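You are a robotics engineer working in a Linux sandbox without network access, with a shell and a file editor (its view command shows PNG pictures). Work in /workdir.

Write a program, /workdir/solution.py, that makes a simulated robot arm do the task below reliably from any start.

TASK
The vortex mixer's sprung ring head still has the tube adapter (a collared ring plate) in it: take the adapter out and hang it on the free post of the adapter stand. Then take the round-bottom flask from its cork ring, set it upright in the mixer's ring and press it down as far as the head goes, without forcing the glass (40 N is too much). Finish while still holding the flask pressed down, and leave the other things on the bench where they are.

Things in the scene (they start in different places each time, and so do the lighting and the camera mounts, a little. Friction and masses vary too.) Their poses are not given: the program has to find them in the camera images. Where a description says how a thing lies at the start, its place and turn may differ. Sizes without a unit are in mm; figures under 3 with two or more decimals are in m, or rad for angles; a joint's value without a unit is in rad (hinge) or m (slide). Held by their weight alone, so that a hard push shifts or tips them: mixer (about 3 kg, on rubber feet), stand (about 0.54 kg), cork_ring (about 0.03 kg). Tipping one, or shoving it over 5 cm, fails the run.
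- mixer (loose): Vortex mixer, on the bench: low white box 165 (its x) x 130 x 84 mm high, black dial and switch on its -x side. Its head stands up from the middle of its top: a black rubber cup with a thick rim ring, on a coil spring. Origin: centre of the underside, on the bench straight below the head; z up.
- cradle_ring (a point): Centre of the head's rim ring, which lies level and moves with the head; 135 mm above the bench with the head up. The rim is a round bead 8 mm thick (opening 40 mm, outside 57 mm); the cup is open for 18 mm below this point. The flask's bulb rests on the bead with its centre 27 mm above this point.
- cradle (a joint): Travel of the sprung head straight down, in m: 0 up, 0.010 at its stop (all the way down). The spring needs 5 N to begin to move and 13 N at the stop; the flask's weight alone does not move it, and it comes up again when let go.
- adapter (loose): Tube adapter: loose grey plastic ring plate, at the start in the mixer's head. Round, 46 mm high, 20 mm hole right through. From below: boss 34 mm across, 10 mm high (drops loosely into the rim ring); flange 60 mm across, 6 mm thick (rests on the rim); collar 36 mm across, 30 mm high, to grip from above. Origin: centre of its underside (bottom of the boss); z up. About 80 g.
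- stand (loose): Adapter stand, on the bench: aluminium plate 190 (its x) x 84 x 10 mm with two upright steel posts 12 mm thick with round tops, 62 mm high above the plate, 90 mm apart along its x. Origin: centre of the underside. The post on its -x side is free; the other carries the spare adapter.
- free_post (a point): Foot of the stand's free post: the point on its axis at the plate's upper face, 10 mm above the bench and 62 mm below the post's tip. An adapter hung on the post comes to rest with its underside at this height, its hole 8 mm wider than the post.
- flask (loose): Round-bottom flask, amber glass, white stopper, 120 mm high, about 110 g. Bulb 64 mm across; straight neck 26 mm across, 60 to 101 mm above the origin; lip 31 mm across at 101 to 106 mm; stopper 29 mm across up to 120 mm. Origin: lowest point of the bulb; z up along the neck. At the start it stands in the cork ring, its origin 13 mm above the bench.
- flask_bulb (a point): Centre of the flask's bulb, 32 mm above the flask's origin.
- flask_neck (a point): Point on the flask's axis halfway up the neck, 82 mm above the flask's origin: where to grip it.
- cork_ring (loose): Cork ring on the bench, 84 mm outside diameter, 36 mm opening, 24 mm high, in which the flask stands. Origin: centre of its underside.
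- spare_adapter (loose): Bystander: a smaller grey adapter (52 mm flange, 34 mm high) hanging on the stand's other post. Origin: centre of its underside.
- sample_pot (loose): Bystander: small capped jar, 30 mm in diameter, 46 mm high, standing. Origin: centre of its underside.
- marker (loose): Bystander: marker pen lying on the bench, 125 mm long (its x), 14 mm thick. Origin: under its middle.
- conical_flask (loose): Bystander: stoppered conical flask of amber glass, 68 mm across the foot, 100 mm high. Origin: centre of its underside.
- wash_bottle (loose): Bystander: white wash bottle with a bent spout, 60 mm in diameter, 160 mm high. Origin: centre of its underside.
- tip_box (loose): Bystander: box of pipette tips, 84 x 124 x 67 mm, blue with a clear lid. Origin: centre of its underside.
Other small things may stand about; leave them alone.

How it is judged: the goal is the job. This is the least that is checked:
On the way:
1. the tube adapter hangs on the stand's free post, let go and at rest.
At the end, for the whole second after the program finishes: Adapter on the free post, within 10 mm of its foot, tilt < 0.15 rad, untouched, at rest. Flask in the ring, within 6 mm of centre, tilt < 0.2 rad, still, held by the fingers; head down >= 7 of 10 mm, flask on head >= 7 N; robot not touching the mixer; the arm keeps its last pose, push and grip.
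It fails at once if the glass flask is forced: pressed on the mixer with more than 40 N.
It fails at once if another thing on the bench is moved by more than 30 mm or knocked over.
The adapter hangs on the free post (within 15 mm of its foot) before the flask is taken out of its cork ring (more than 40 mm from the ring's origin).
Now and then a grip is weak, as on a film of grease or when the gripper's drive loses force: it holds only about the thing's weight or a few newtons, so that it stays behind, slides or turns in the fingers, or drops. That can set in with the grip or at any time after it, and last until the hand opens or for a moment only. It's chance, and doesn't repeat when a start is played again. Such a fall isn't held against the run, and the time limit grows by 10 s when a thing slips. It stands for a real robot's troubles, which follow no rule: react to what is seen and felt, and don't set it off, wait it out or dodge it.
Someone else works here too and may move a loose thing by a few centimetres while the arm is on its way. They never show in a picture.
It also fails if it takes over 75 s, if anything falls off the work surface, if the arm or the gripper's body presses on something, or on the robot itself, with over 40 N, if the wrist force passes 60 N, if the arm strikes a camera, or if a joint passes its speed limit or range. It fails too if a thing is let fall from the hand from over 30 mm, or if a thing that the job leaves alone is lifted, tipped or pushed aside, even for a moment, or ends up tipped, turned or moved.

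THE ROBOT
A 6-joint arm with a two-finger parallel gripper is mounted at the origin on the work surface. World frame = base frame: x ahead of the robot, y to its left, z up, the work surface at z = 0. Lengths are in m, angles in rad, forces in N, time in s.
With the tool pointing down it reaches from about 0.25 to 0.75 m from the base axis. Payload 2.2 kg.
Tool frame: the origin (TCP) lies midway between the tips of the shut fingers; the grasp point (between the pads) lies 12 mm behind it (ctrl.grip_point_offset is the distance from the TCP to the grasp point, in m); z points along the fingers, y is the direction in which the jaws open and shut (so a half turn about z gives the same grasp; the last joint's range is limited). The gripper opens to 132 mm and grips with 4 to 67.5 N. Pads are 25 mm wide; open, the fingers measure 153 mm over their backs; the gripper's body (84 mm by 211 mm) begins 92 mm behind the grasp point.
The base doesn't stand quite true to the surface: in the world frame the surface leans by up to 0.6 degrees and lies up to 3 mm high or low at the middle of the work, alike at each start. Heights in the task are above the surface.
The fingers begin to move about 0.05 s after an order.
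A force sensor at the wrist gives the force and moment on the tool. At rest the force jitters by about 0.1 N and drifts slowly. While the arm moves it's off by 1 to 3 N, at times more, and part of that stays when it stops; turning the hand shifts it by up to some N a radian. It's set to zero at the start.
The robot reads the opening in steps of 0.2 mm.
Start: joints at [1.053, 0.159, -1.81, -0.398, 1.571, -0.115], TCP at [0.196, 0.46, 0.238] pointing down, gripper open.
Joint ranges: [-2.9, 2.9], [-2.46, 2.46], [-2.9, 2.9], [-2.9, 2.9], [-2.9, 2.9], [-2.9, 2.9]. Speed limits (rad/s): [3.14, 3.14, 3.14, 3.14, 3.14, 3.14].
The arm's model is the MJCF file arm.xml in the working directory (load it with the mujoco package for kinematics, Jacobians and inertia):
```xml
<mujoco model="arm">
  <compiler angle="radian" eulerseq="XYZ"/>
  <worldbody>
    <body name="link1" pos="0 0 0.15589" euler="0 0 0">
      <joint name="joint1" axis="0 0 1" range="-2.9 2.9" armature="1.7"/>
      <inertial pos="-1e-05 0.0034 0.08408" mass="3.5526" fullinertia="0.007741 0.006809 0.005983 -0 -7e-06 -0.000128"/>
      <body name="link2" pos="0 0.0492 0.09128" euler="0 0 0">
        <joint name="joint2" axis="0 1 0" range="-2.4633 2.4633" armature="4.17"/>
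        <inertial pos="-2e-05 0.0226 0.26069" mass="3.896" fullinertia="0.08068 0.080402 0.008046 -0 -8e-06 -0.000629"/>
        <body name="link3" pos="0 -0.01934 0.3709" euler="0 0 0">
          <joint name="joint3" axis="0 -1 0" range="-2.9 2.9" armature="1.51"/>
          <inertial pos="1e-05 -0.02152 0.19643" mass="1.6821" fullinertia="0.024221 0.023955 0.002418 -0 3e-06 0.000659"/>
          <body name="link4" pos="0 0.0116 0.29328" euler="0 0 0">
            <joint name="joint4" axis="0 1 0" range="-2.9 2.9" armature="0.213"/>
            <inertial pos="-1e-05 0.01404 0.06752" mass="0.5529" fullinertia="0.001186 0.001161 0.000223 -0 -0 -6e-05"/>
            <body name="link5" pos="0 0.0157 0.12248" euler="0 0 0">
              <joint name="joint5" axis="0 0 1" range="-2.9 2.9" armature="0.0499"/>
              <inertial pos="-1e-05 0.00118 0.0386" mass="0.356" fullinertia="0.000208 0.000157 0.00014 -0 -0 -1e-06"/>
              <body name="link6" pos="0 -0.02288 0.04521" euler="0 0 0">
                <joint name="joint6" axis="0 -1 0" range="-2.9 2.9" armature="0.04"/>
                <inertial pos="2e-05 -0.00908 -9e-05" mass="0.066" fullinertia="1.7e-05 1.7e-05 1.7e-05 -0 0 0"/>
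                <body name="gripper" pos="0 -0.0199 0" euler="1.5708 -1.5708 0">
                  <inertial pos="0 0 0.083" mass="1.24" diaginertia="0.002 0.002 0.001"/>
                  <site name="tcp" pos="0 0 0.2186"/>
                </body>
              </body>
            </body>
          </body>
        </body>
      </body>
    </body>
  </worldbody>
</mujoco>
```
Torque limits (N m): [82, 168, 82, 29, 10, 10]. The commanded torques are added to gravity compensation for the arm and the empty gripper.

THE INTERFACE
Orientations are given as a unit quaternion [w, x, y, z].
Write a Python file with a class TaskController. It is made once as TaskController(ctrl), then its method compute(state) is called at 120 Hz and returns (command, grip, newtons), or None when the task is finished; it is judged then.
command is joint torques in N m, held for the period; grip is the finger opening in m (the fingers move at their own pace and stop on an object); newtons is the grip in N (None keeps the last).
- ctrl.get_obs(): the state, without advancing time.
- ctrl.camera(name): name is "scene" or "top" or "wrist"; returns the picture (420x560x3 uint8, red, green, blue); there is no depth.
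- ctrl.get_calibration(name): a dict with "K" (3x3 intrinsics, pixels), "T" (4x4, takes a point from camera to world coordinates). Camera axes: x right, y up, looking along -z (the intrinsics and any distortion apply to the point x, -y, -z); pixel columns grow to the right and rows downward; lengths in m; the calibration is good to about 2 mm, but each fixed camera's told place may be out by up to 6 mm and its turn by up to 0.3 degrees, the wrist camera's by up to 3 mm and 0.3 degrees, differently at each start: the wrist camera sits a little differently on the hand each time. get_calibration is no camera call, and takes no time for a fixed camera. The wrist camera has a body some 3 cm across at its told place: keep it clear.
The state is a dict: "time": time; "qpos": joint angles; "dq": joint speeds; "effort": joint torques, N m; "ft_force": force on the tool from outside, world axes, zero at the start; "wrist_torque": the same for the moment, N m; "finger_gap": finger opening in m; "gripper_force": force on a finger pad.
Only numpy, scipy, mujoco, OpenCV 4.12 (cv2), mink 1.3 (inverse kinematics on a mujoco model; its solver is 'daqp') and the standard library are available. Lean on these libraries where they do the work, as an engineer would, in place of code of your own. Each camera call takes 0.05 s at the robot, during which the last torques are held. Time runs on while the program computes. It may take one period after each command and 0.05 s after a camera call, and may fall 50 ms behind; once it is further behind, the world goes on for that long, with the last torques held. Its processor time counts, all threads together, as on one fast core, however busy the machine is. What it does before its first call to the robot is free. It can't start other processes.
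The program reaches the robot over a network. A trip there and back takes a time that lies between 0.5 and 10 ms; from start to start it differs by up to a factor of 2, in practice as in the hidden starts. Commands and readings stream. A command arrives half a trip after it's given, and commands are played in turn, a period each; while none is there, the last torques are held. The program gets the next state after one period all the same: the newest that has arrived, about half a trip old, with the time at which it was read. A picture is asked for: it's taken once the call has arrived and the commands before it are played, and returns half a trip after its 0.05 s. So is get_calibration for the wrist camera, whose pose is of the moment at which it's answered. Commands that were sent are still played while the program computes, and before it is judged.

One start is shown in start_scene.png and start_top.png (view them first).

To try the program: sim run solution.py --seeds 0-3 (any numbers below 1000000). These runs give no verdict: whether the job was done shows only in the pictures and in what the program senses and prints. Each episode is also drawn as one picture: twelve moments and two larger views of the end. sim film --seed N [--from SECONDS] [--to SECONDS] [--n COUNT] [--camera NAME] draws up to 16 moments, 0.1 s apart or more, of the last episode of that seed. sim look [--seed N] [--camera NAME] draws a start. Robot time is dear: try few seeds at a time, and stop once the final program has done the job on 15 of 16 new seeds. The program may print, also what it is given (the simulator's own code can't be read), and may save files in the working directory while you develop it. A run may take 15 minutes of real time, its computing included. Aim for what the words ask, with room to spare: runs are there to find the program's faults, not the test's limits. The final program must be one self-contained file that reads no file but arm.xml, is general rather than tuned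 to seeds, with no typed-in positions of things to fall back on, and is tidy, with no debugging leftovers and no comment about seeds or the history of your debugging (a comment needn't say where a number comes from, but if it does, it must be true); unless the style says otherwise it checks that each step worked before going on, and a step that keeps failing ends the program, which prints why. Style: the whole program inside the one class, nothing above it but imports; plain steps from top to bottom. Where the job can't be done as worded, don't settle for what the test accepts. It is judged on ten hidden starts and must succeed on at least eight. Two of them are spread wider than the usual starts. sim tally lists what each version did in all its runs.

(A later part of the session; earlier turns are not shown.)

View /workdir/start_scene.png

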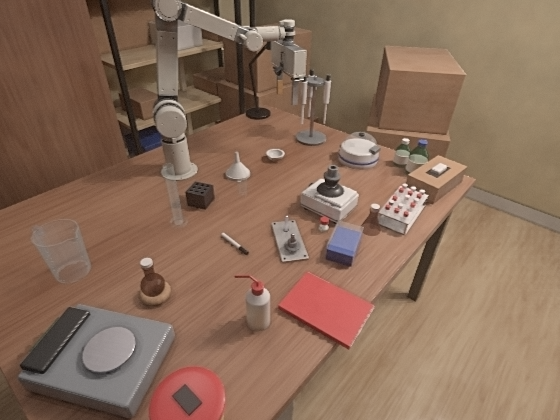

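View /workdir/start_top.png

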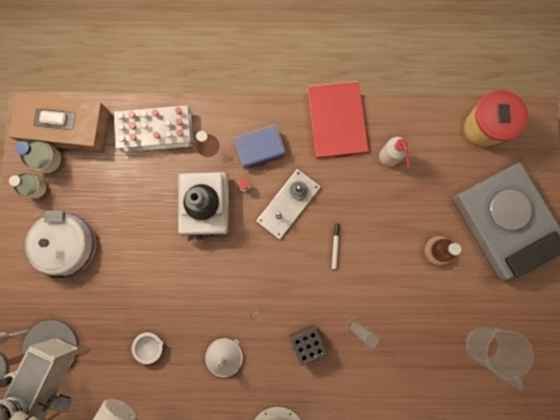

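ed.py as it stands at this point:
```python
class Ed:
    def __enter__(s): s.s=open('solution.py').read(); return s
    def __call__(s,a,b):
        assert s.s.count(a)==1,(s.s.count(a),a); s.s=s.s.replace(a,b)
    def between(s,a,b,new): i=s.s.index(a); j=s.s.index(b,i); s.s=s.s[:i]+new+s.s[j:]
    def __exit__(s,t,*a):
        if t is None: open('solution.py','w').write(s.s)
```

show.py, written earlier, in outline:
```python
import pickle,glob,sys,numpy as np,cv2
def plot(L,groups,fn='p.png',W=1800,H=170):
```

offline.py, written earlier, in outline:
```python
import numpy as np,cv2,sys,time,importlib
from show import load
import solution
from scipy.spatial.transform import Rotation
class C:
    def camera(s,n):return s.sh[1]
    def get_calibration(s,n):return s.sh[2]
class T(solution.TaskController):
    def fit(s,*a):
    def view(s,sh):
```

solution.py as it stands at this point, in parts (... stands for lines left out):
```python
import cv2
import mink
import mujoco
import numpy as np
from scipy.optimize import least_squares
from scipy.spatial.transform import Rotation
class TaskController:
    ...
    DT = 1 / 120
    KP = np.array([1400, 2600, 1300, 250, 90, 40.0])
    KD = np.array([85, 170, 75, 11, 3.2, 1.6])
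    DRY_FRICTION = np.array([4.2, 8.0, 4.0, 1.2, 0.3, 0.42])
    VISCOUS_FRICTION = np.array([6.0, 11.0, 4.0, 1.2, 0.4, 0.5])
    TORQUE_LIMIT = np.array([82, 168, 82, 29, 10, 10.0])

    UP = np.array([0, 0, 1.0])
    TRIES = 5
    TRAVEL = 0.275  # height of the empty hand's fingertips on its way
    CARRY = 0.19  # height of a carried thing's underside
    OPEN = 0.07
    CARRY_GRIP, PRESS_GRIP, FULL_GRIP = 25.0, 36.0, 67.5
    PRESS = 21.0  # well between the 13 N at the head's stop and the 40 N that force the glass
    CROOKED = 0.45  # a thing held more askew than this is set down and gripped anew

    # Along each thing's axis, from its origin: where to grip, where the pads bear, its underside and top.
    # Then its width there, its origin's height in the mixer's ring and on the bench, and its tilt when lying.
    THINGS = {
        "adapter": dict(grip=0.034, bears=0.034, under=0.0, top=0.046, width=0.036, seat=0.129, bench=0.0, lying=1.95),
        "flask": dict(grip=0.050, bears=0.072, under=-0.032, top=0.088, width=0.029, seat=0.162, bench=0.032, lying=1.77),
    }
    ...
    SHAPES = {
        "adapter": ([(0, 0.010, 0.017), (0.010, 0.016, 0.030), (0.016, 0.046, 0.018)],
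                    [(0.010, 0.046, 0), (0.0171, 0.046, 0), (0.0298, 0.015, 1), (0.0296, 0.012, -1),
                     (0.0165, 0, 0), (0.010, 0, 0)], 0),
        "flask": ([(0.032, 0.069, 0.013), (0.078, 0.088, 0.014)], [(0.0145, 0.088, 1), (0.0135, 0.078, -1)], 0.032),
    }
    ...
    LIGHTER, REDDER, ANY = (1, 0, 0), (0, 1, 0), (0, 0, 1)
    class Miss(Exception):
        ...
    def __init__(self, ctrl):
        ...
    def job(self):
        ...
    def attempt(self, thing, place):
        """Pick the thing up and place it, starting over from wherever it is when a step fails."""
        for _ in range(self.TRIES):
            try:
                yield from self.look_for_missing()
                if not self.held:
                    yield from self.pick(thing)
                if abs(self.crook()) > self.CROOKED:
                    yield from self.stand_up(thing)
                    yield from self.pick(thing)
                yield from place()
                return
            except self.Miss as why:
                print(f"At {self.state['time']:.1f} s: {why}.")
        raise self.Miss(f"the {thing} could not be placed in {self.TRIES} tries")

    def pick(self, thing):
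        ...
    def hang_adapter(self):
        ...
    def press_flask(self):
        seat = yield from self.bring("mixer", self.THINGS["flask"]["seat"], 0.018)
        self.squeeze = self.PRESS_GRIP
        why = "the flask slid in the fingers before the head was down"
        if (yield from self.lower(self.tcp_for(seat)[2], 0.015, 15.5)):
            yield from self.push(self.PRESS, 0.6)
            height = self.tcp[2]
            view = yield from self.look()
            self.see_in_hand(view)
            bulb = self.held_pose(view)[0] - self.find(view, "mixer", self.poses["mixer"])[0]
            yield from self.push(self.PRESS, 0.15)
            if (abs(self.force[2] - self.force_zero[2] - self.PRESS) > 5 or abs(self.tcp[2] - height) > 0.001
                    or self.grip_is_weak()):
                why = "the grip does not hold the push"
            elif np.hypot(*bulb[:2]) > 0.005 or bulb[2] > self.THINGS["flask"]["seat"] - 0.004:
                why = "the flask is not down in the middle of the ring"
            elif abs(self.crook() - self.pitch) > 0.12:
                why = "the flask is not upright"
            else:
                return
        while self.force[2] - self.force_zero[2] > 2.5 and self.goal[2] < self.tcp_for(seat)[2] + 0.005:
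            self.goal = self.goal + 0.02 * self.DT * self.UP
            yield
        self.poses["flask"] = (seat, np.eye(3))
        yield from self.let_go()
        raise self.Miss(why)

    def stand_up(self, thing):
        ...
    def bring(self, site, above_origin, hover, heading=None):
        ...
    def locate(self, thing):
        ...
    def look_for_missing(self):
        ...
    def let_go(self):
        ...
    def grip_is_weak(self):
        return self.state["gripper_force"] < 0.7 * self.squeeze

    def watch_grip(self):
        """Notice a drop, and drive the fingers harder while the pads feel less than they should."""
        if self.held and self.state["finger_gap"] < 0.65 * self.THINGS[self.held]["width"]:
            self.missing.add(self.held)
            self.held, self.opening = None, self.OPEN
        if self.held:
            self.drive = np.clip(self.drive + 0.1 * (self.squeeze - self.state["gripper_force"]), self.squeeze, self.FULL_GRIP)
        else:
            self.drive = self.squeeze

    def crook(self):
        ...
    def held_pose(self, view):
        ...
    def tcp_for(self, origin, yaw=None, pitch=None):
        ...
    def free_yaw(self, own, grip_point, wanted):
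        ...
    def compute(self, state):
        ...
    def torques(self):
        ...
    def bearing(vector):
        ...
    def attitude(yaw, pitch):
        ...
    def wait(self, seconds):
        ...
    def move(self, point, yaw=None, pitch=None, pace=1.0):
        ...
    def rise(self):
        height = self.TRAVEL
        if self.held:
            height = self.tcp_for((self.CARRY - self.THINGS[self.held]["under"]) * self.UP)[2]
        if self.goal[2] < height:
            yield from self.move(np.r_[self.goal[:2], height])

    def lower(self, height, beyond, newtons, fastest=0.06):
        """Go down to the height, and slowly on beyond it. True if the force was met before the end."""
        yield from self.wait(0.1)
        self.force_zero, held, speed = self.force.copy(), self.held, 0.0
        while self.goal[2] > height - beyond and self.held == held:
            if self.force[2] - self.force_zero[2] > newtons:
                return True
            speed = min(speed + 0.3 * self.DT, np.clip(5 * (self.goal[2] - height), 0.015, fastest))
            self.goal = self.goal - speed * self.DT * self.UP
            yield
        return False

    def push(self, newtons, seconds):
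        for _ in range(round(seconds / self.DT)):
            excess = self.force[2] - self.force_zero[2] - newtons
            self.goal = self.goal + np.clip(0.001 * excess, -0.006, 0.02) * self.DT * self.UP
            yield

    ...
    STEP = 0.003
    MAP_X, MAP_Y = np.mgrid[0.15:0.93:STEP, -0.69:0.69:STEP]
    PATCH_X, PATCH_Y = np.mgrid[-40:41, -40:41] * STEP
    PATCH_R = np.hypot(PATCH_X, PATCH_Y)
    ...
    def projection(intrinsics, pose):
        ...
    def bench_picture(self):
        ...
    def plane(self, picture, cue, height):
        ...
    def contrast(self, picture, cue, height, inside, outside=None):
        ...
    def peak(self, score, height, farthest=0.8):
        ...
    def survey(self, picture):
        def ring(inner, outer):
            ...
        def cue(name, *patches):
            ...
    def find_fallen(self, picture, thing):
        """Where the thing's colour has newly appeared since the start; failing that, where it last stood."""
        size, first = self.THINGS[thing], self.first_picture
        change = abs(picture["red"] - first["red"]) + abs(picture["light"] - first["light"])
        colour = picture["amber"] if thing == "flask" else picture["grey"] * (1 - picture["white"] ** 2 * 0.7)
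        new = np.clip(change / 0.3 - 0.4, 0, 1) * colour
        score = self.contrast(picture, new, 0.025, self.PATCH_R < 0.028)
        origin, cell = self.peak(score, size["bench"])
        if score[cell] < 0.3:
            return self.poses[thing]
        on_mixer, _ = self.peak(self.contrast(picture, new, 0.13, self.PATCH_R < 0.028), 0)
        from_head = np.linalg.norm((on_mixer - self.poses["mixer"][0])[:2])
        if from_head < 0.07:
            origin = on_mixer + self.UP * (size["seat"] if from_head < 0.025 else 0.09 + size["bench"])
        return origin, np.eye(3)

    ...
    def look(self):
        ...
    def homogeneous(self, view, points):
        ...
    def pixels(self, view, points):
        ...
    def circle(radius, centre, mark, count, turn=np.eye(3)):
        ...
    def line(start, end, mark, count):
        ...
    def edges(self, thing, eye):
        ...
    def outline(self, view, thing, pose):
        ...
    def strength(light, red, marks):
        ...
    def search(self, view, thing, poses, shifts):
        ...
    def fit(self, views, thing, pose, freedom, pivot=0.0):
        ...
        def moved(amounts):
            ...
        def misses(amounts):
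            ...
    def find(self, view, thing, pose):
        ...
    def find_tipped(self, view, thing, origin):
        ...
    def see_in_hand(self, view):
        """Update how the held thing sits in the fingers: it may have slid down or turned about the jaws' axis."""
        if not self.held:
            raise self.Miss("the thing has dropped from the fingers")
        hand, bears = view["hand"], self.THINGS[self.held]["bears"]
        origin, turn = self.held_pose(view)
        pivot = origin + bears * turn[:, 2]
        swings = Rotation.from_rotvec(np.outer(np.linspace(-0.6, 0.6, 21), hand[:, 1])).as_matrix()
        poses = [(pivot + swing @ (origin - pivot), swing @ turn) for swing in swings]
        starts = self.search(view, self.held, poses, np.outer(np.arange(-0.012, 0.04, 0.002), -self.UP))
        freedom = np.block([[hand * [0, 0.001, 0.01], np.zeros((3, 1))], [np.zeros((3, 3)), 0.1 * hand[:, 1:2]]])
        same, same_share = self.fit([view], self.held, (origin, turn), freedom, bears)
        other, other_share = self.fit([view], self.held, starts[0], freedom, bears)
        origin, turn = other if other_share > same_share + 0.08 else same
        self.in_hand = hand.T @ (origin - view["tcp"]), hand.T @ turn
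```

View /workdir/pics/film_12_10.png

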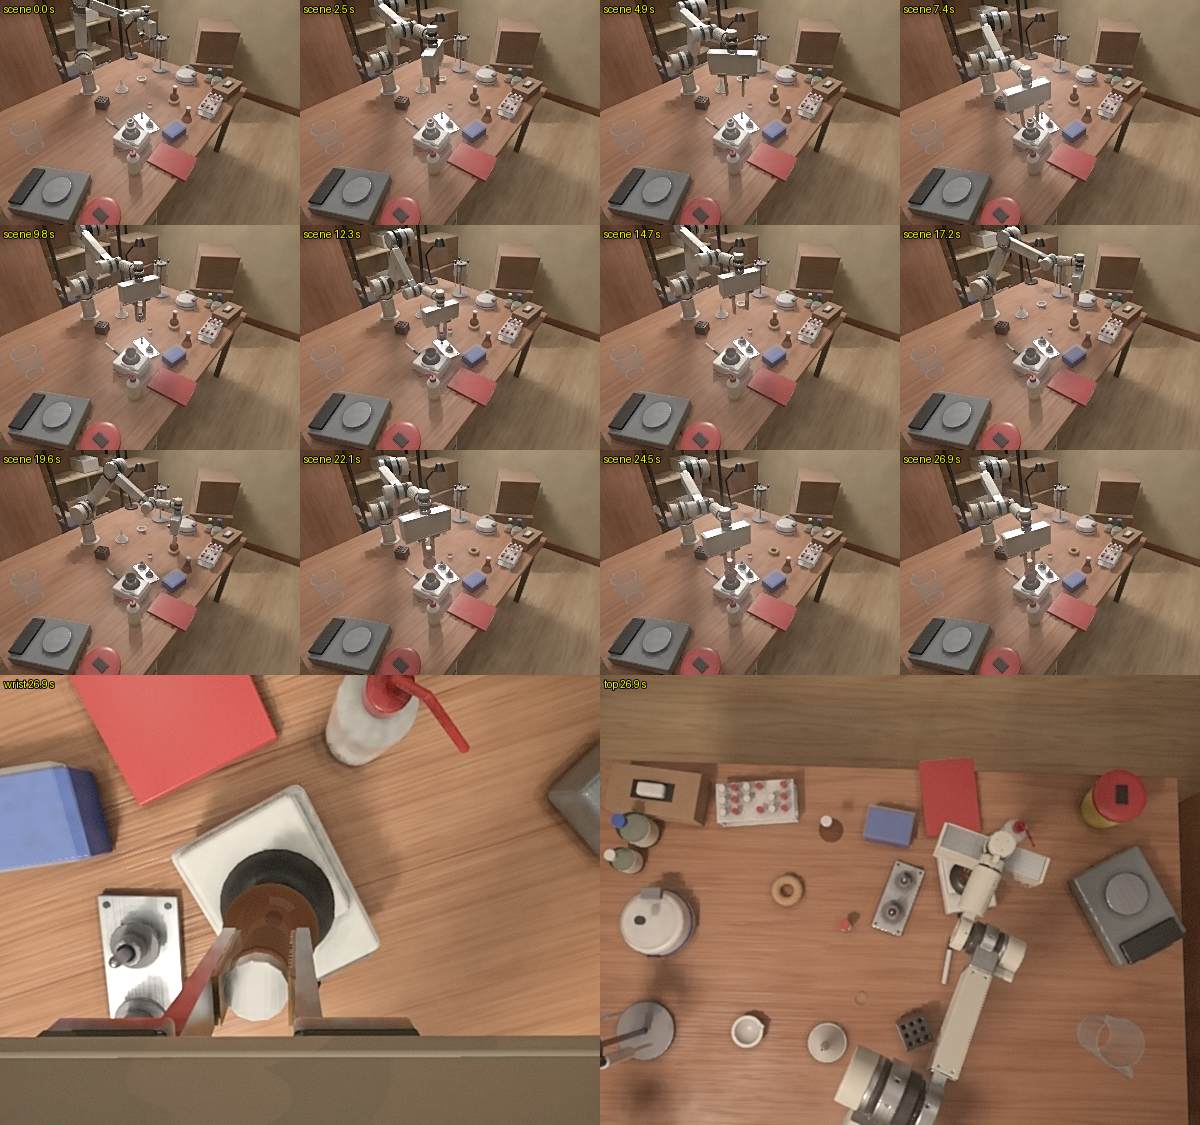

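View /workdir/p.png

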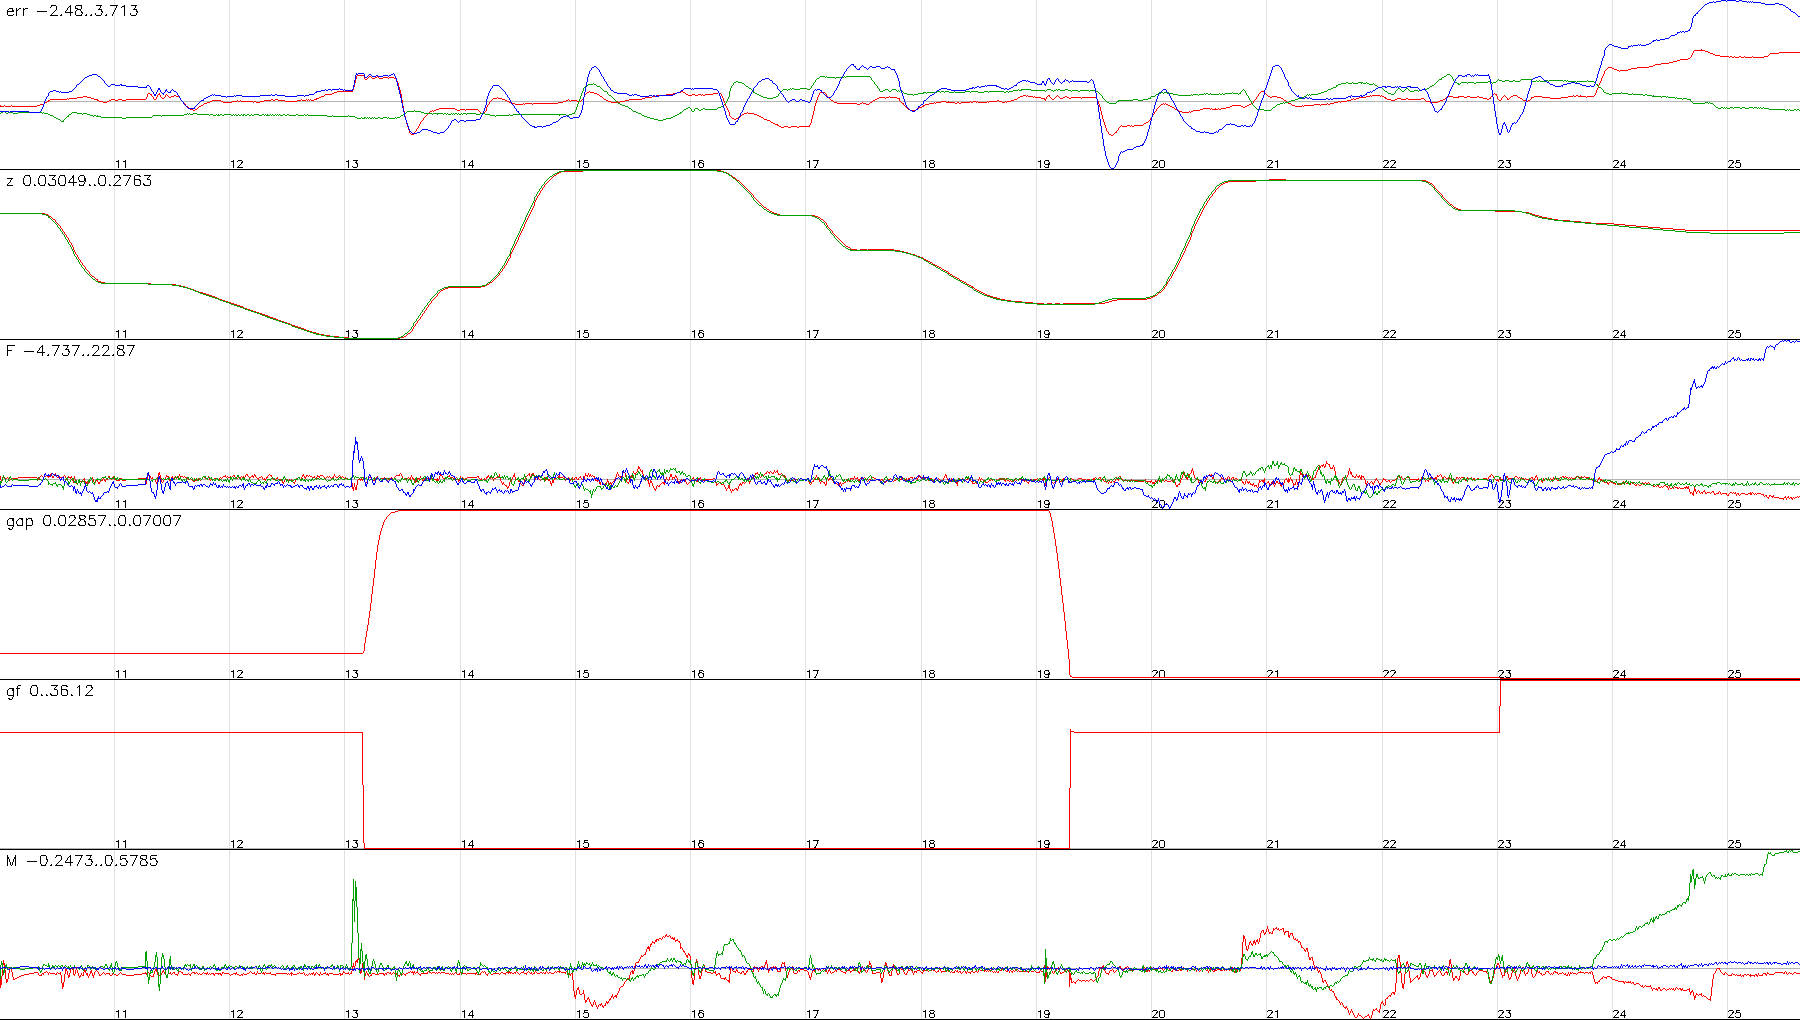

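```bash
cd /workdir; python - <<'E'
from ed import Ed
with Ed() as rep:
    rep("PRESS = 21.0 ","PRESS = 20.0 ")
    rep('''            if (abs(self.force[2] - self.force_zero[2] - self.PRESS) > 5 or abs(self.tcp[2] - height) > 0.001
                    or self.grip_is_weak()):
''','''            if not 16 < self.felt() < 30 or abs(self.tcp[2] - height) > 0.001 or self.grip_is_weak():
''')
    rep("while self.force[2] - self.force_zero[2] > 2.5","while self.felt() > 2.5")
    rep("if self.force[2] - self.force_zero[2] > newtons:","if self.felt() > newtons:")
    rep('''            excess = self.force[2] - self.force_zero[2] - newtons
            self.goal = self.goal + np.clip(0.001 * excess,''','''            self.goal = self.goal + np.clip(0.001 * (self.felt() - newtons),''')
    rep("    def push(self",'''    def felt(self):
        """The upward force that has come on since the hand began to go down."""
        return self.force[2] - self.force_zero[2]

    def push(self''')
E
cat > mk.sh <<'E'
#!/bin/bash
# mk.sh name 'python dict of faults'
cat solution.py devtail.py > $1; cat >> $1 <<F
FAULTS = $2
Dev = TaskController
class TaskController(Dev):
    def survey(s, pic):
        r = Dev.survey(s, pic)
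        if FAULTS.get('shift') and not s.poses:
            rng = np.random.default_rng()
            for k in ('mixer', 'stand', 'flask'):
                a = rng.uniform(0, 6.3); d = FAULTS['shift'] * np.array([np.cos(a), np.sin(a), 0]); r[k] = (r[k][0] + d, r[k][1])
                if k == 'mixer': r['adapter'] = (r['adapter'][0] + d, r['adapter'][1])
        return r
    def inject(s, r):
        t, m = s.state['time'], s.mem
        if s.held and s.held not in m: m[s.held] = t
        for k, (delay, dur) in FAULTS.get('open', {}).items():
            if k in m and delay < t - m[k] and m.get('n' + k, 0) < dur * 120:
                m['n' + k] = m.get('n' + k, 0) + 1
                return r[0], s.THINGS[k]['width'] + 0.004, r[2]
        if FAULTS.get('weakpress'):
            if s.squeeze > 30 and 'wp' not in m: m['wp'] = True
            if m.get('wp') and r[1] > 0: m['wp'] = False
            if m.get('wp'): return r[0], r[1], 4.0
        return r
F
E
chmod +x mk.sh; ./mk.sh dev_a.py "dict(shift=0.04, open={'adapter': (1.6, 0.2)})"; sim run dev_a.py --seeds 11,12 | tee log2.txt
```

```text
seed 11: ran (26.77 s, 2.38 s of it while the program computed)
  peaks (forces smoothed over 0.04 s; joint_speed as a share of its limit): {'wrist_N': 2.61, 'joint_speed': 0.57}
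  printed:
     . 2.6 #1 find adapter [ 0.4452 -0.0471  0.129 ] [-0.0063 -0.0077  1.    ] [0.95] MOVED
     . 4.5 #2 find adapter [ 0.4425 -0.0442  0.129 ] [-0.0057  0.0024  1.    ] [0.86] 
     . 5.6 #3 find adapter [ 0.4436 -0.046   0.129 ] [-0.0084 -0.0004  1.    ] [0.86] 
     . 5.6 #3 located adapter [ 0.446  -0.0443  0.1292] [-0.0082 -0.0006  1.    ] [ 0.0023 -0.002   0.    ]
     . 5.9 #4 find adapter [ 0.4465 -0.0441  0.1292] [-0.0132 -0.0024  0.9999] [0.87] 
     . 7.1 #4 lower False 0.0003 [-0.0715  0.3111  0.0029]
     . 7.9 #5 inhand [ 0.0001 -0.0004  0.0239] -0.007 [0.67, 0.68]
     . 9.1 #5 WEAK adapter 2.6326 27.238
     . 9.4 #5 weak over None 0.0 25.0
    At 9.6 s: the thing has dropped from the fingers.
     . 11.4 #7 fallen [ 0.441 -0.042  0.129]
     . 13.4 #8 notfound adapter [ 0.441 -0.042  0.129] [0.4, 0.43, 0.43, 0.47, 0.51]
    At 13.4 s: the adapter is not where it was.
     . 15.3 #9 fallen [ 0.441 -0.042  0.129]
     . 17.3 #10 notfound adapter [ 0.441 -0.042  0.129] [0.33, 0.52, 0.45, 0.43, 0.43]
    At 17.3 s: the adapter is not where it was.
     . 19.2 #11 fallen [ 0.441 -0.042  0.129]
     . 21.2 #12 notfound adapter [ 0.441 -0.042  0.129] [0.35, 0.49, 0.4, 0.46, 0.49]
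    At 21.2 s: the adapter is not where it was.
     . 23.2 #13 fallen [ 0.441 -0.042  0.129]
     . 25.1 #14 notfound adapter [ 0.441 -0.042  0.129] [0.37, 0.49, 0.46, 0.41, 0.43]
    At 25.1 s: the adapter is not where it was.
    Giving up: the adapter could not be placed in 5 tries.
    /workdir/data/run_1799221344533596441.pkl F [ 0.1244  0.2068 -0.3549]
seed 12: ran (31.51 s, 2.94 s of it while the program computed)
  peaks (forces smoothed over 0.04 s; joint_speed as a share of its limit): {'wrist_N': 2.71, 'joint_speed': 0.57}
  printed:
     . 3.0 #1 find adapter [ 0.4951 -0.1745  0.129 ] [ 0.0106 -0.0013  0.9999] [0.79] MOVED
     . 4.9 #2 find adapter [ 0.495  -0.1761  0.129 ] [ 0.0088 -0.0108  0.9999] [0.85] 
     . 5.9 #3 find adapter [ 0.4953 -0.1753  0.129 ] [-0.0074 -0.0031  1.    ] [0.81] 
     . 5.9 #3 located adapter [ 0.4942 -0.1755  0.1313] [ 0.0032 -0.0044  1.    ] [-0.0013  0.0003  0.    ]
     . 6.2 #4 find adapter [ 0.4945 -0.1757  0.1313] [-0.0036 -0.0003  1.    ] [0.86] 
     . 7.4 #4 lower False 0.0005 [-0.0604  0.0449  0.4031]
     . 8.3 #5 inhand [-0.0002  0.0003  0.0235] 0.0013 [0.73, 0.72]
     . 9.5 #5 WEAK adapter 2.6062 27.2397
     . 9.7 #6 inhand [-0.0117  0.0011  0.0588] 0.3488 [0.13, 0.31]
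     . 9.7 #6 find stand [0.4576 0.0025 0.0143] [0. 0. 1.] [0.75] MOVED
     . 9.8 #6 weak over None 0.0 25.0
    At 10.6 s: the thing has dropped from the fingers.
     . 12.9 #8 fallen [ 0.495 -0.174  0.129]
     . 15.2 #9 notfound adapter [ 0.495 -0.174  0.129] [0.29, 0.46, 0.49, 0.52, 0.53]
    At 15.2 s: the adapter is not where it was.
     . 17.4 #10 fallen [ 0.495 -0.174  0.129]
     . 19.6 #11 notfound adapter [ 0.495 -0.174  0.129] [0.43, 0.46, 0.53, 0.51, 0.51]
    At 19.6 s: the adapter is not where it was.
     . 21.8 #12 fallen [ 0.495 -0.174  0.129]
     . 24.0 #13 notfound adapter [ 0.495 -0.174  0.129] [0.28, 0.35, 0.42, 0.51, 0.46]
    At 24.0 s: the adapter is not where it was.
     . 26.3 #14 fallen [ 0.495 -0.174  0.129]
     . 28.6 #15 find adapter [ 0.4647 -0.1418  0.1168] [ 0.6041 -0.7871 -0.1246] [0.38, 0.46, 0.55, 0.53, 0.46] MOVED
     . 29.8 #16 notfound adapter [ 0.4647 -0.1418  0.1168] [0.43, 0.45, 0.45, 0.37, 0.49]
    At 29.8 s: the adapter is not where it was.
    Giving up: the adapter could not be placed in 5 tries.
    /workdir/data/run_1799221344409316369.pkl F [-0.1358  0.1188  0.2514]
seed 11 drawn, picture: /workdir/pics/film_14_11.png
seed 12 drawn, picture: /workdir/pics/film_14_12.png
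2 run
```

```bash
cd /workdir; cat > grid.py <<'E'
import sys,cv2,numpy as np
from show import load
ims=[]
for a in sys.argv[1:]:
    k,ids=a.split(':');L,sh=load(int(k))
    for i in ids.split(','):
        s=sh[int(i)];im=np.ascontiguousarray(s[1][...,::-1]);cv2.putText(im,'%s #%s %.1f'%(k,i,s[5]['time']),(5,20),0,.6,(0,255,0),2);ims.append(im)
while len(ims)%3:ims.append(ims[0]*0)
cv2.imwrite('z.png',np.vstack([np.hstack(ims[i:i+3]) for i in range(0,len(ims),3)]))
E
python grid.py -1:6,7,8 -2:6,8,9
```

View /workdir/z.png

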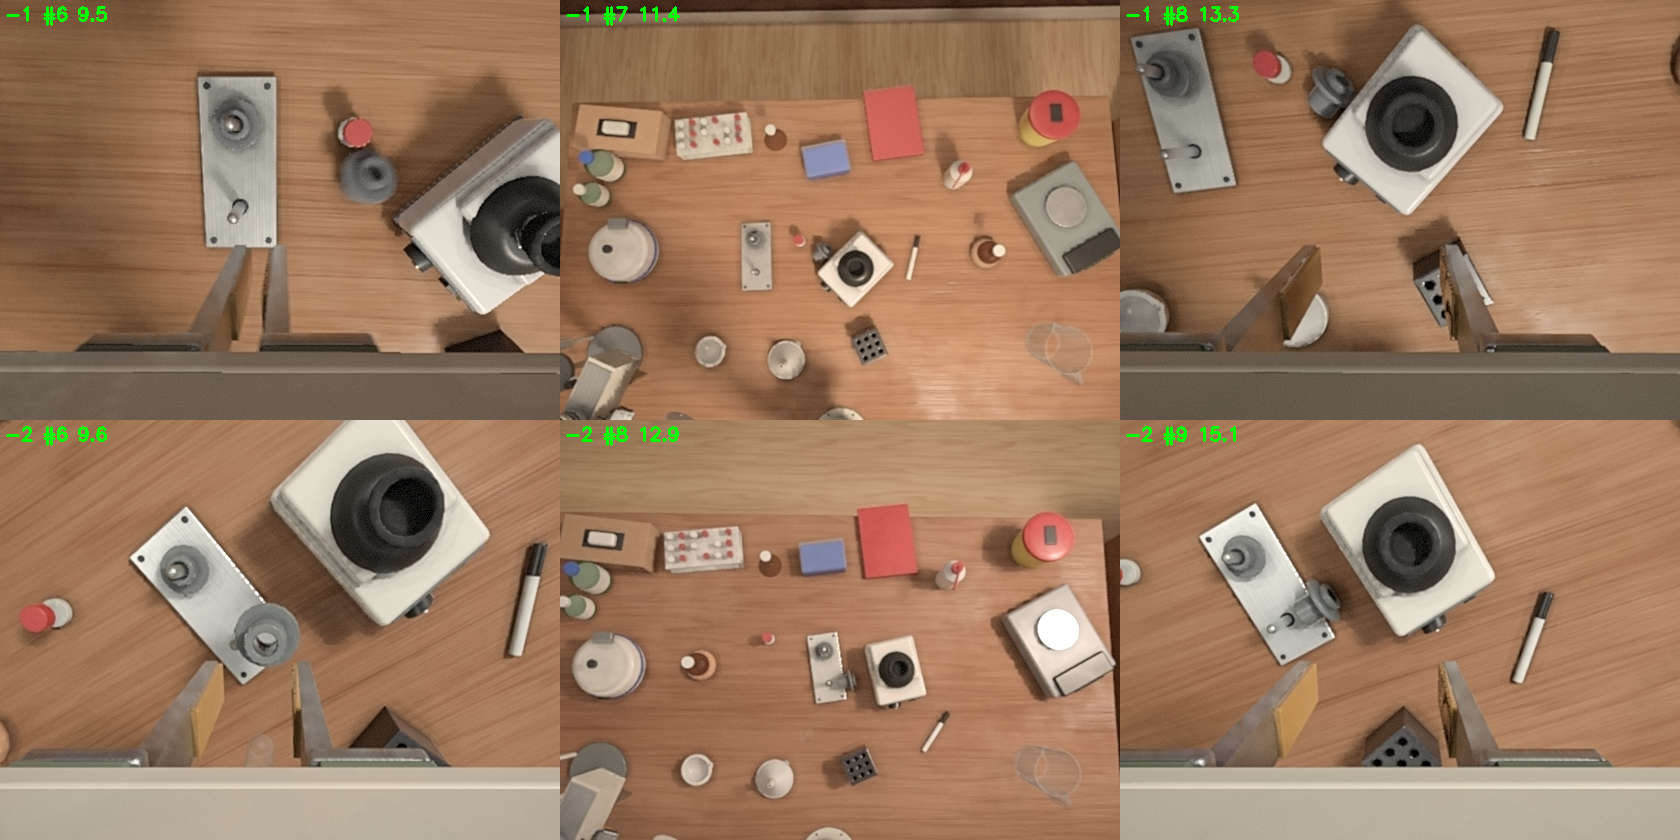

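```bash
cd /workdir; python - <<'E'
from ed import Ed
with Ed() as rep:
    rep('''        colour = picture["amber"] if thing == "flask" else picture["grey"] * (1 - picture["white"] ** 2 * 0.7)
''','''        if thing == "flask":
            colour = picture["amber"]
        else:
            colour = picture["grey"] * np.clip((0.75 - abs(picture["light"] + 0.2)) / 0.25, 0, 1)
''')
    rep("25.0, 36.0, 67.5","18.0, 36.0, 67.5")
    rep("< 0.7 * self.squeeze","< 0.8 * self.CARRY_GRIP")
    rep.between("        if self.held:\n            self.drive","    def crook",'''        if not self.held:
            self.drive = self.squeeze
        elif self.grip_is_weak():
            self.drive = self.FULL_GRIP
        else:
            self.drive = max(self.drive + 0.05 * min(self.squeeze - self.state["gripper_force"], 0), self.squeeze)

''')
    rep("drive the fingers harder while the pads feel less than they should","squeeze as hard as can be while the pads feel too little")
E
cat > t6.py <<'E'
from offline import *
out=[]
for k,top,w in((-1,7,8),(-2,8,9)):
    L,sh=load(k);t=T(C());t.ctrl.sh=sh[0];t.first_picture=t.bench_picture();t.poses=t.survey(t.first_picture)
    t.ctrl.sh=sh[top];pic=t.bench_picture();pk=t.peak
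    def peak(s,*a):r=pk(s,*a);print('  peak',r[0],s[r[1]],np.where(np.hypot(t.MAP_X-r[0][0],t.MAP_Y-r[0][1])>.06,s,0).max());return r
    t.peak=peak;p=t.find_fallen(pic,'adapter');print(p[0])
    v=t.view(sh[w]);t0=time.time()
    try:q=t.find(v,'adapter',p)
    except t.Miss:q=t.find_tipped(v,'adapter',p[0])[0]
    print(q[0],q[1][:,2],t.shares,time.time()-t0);u=t.pixels(v,q[0][None])[0].astype(int)*2
    out.append(cv2.resize(draw(t,sh[w],v,[('adapter',q)])[u[1]-120:u[1]+120,u[0]-120:u[0]+120],None,fx=3,fy=3))
cv2.imwrite('z.png',np.hstack(out))
E
python t6.py
```

View /workdir/z.png

```text
  peak [0.216 0.57  0.   ] 0.7176509 0.6451308
  peak [0.228 0.522 0.   ] 0.68499434 0.58289194
[0.216 0.57  0.   ]
[0.183 0.537 0.   ] [0. 0. 1.] [0.0, 0.0, 0.0, 0.0, 0.0, 0.0, 0.0, 0.0, 0.0] 1.4745559692382812
  peak [ 0.465 -0.039  0.   ] 0.75737125 0.64186704
  peak [ 0.462 -0.033  0.   ] 0.68226105 0.61953604
[ 0.465 -0.039  0.   ]
[ 0.4709 -0.0655  0.0242] [-0.2373  0.9694 -0.0626] [0.44, 0.58, 0.35, 0.49, 0.46] 0.7096884250640869
```

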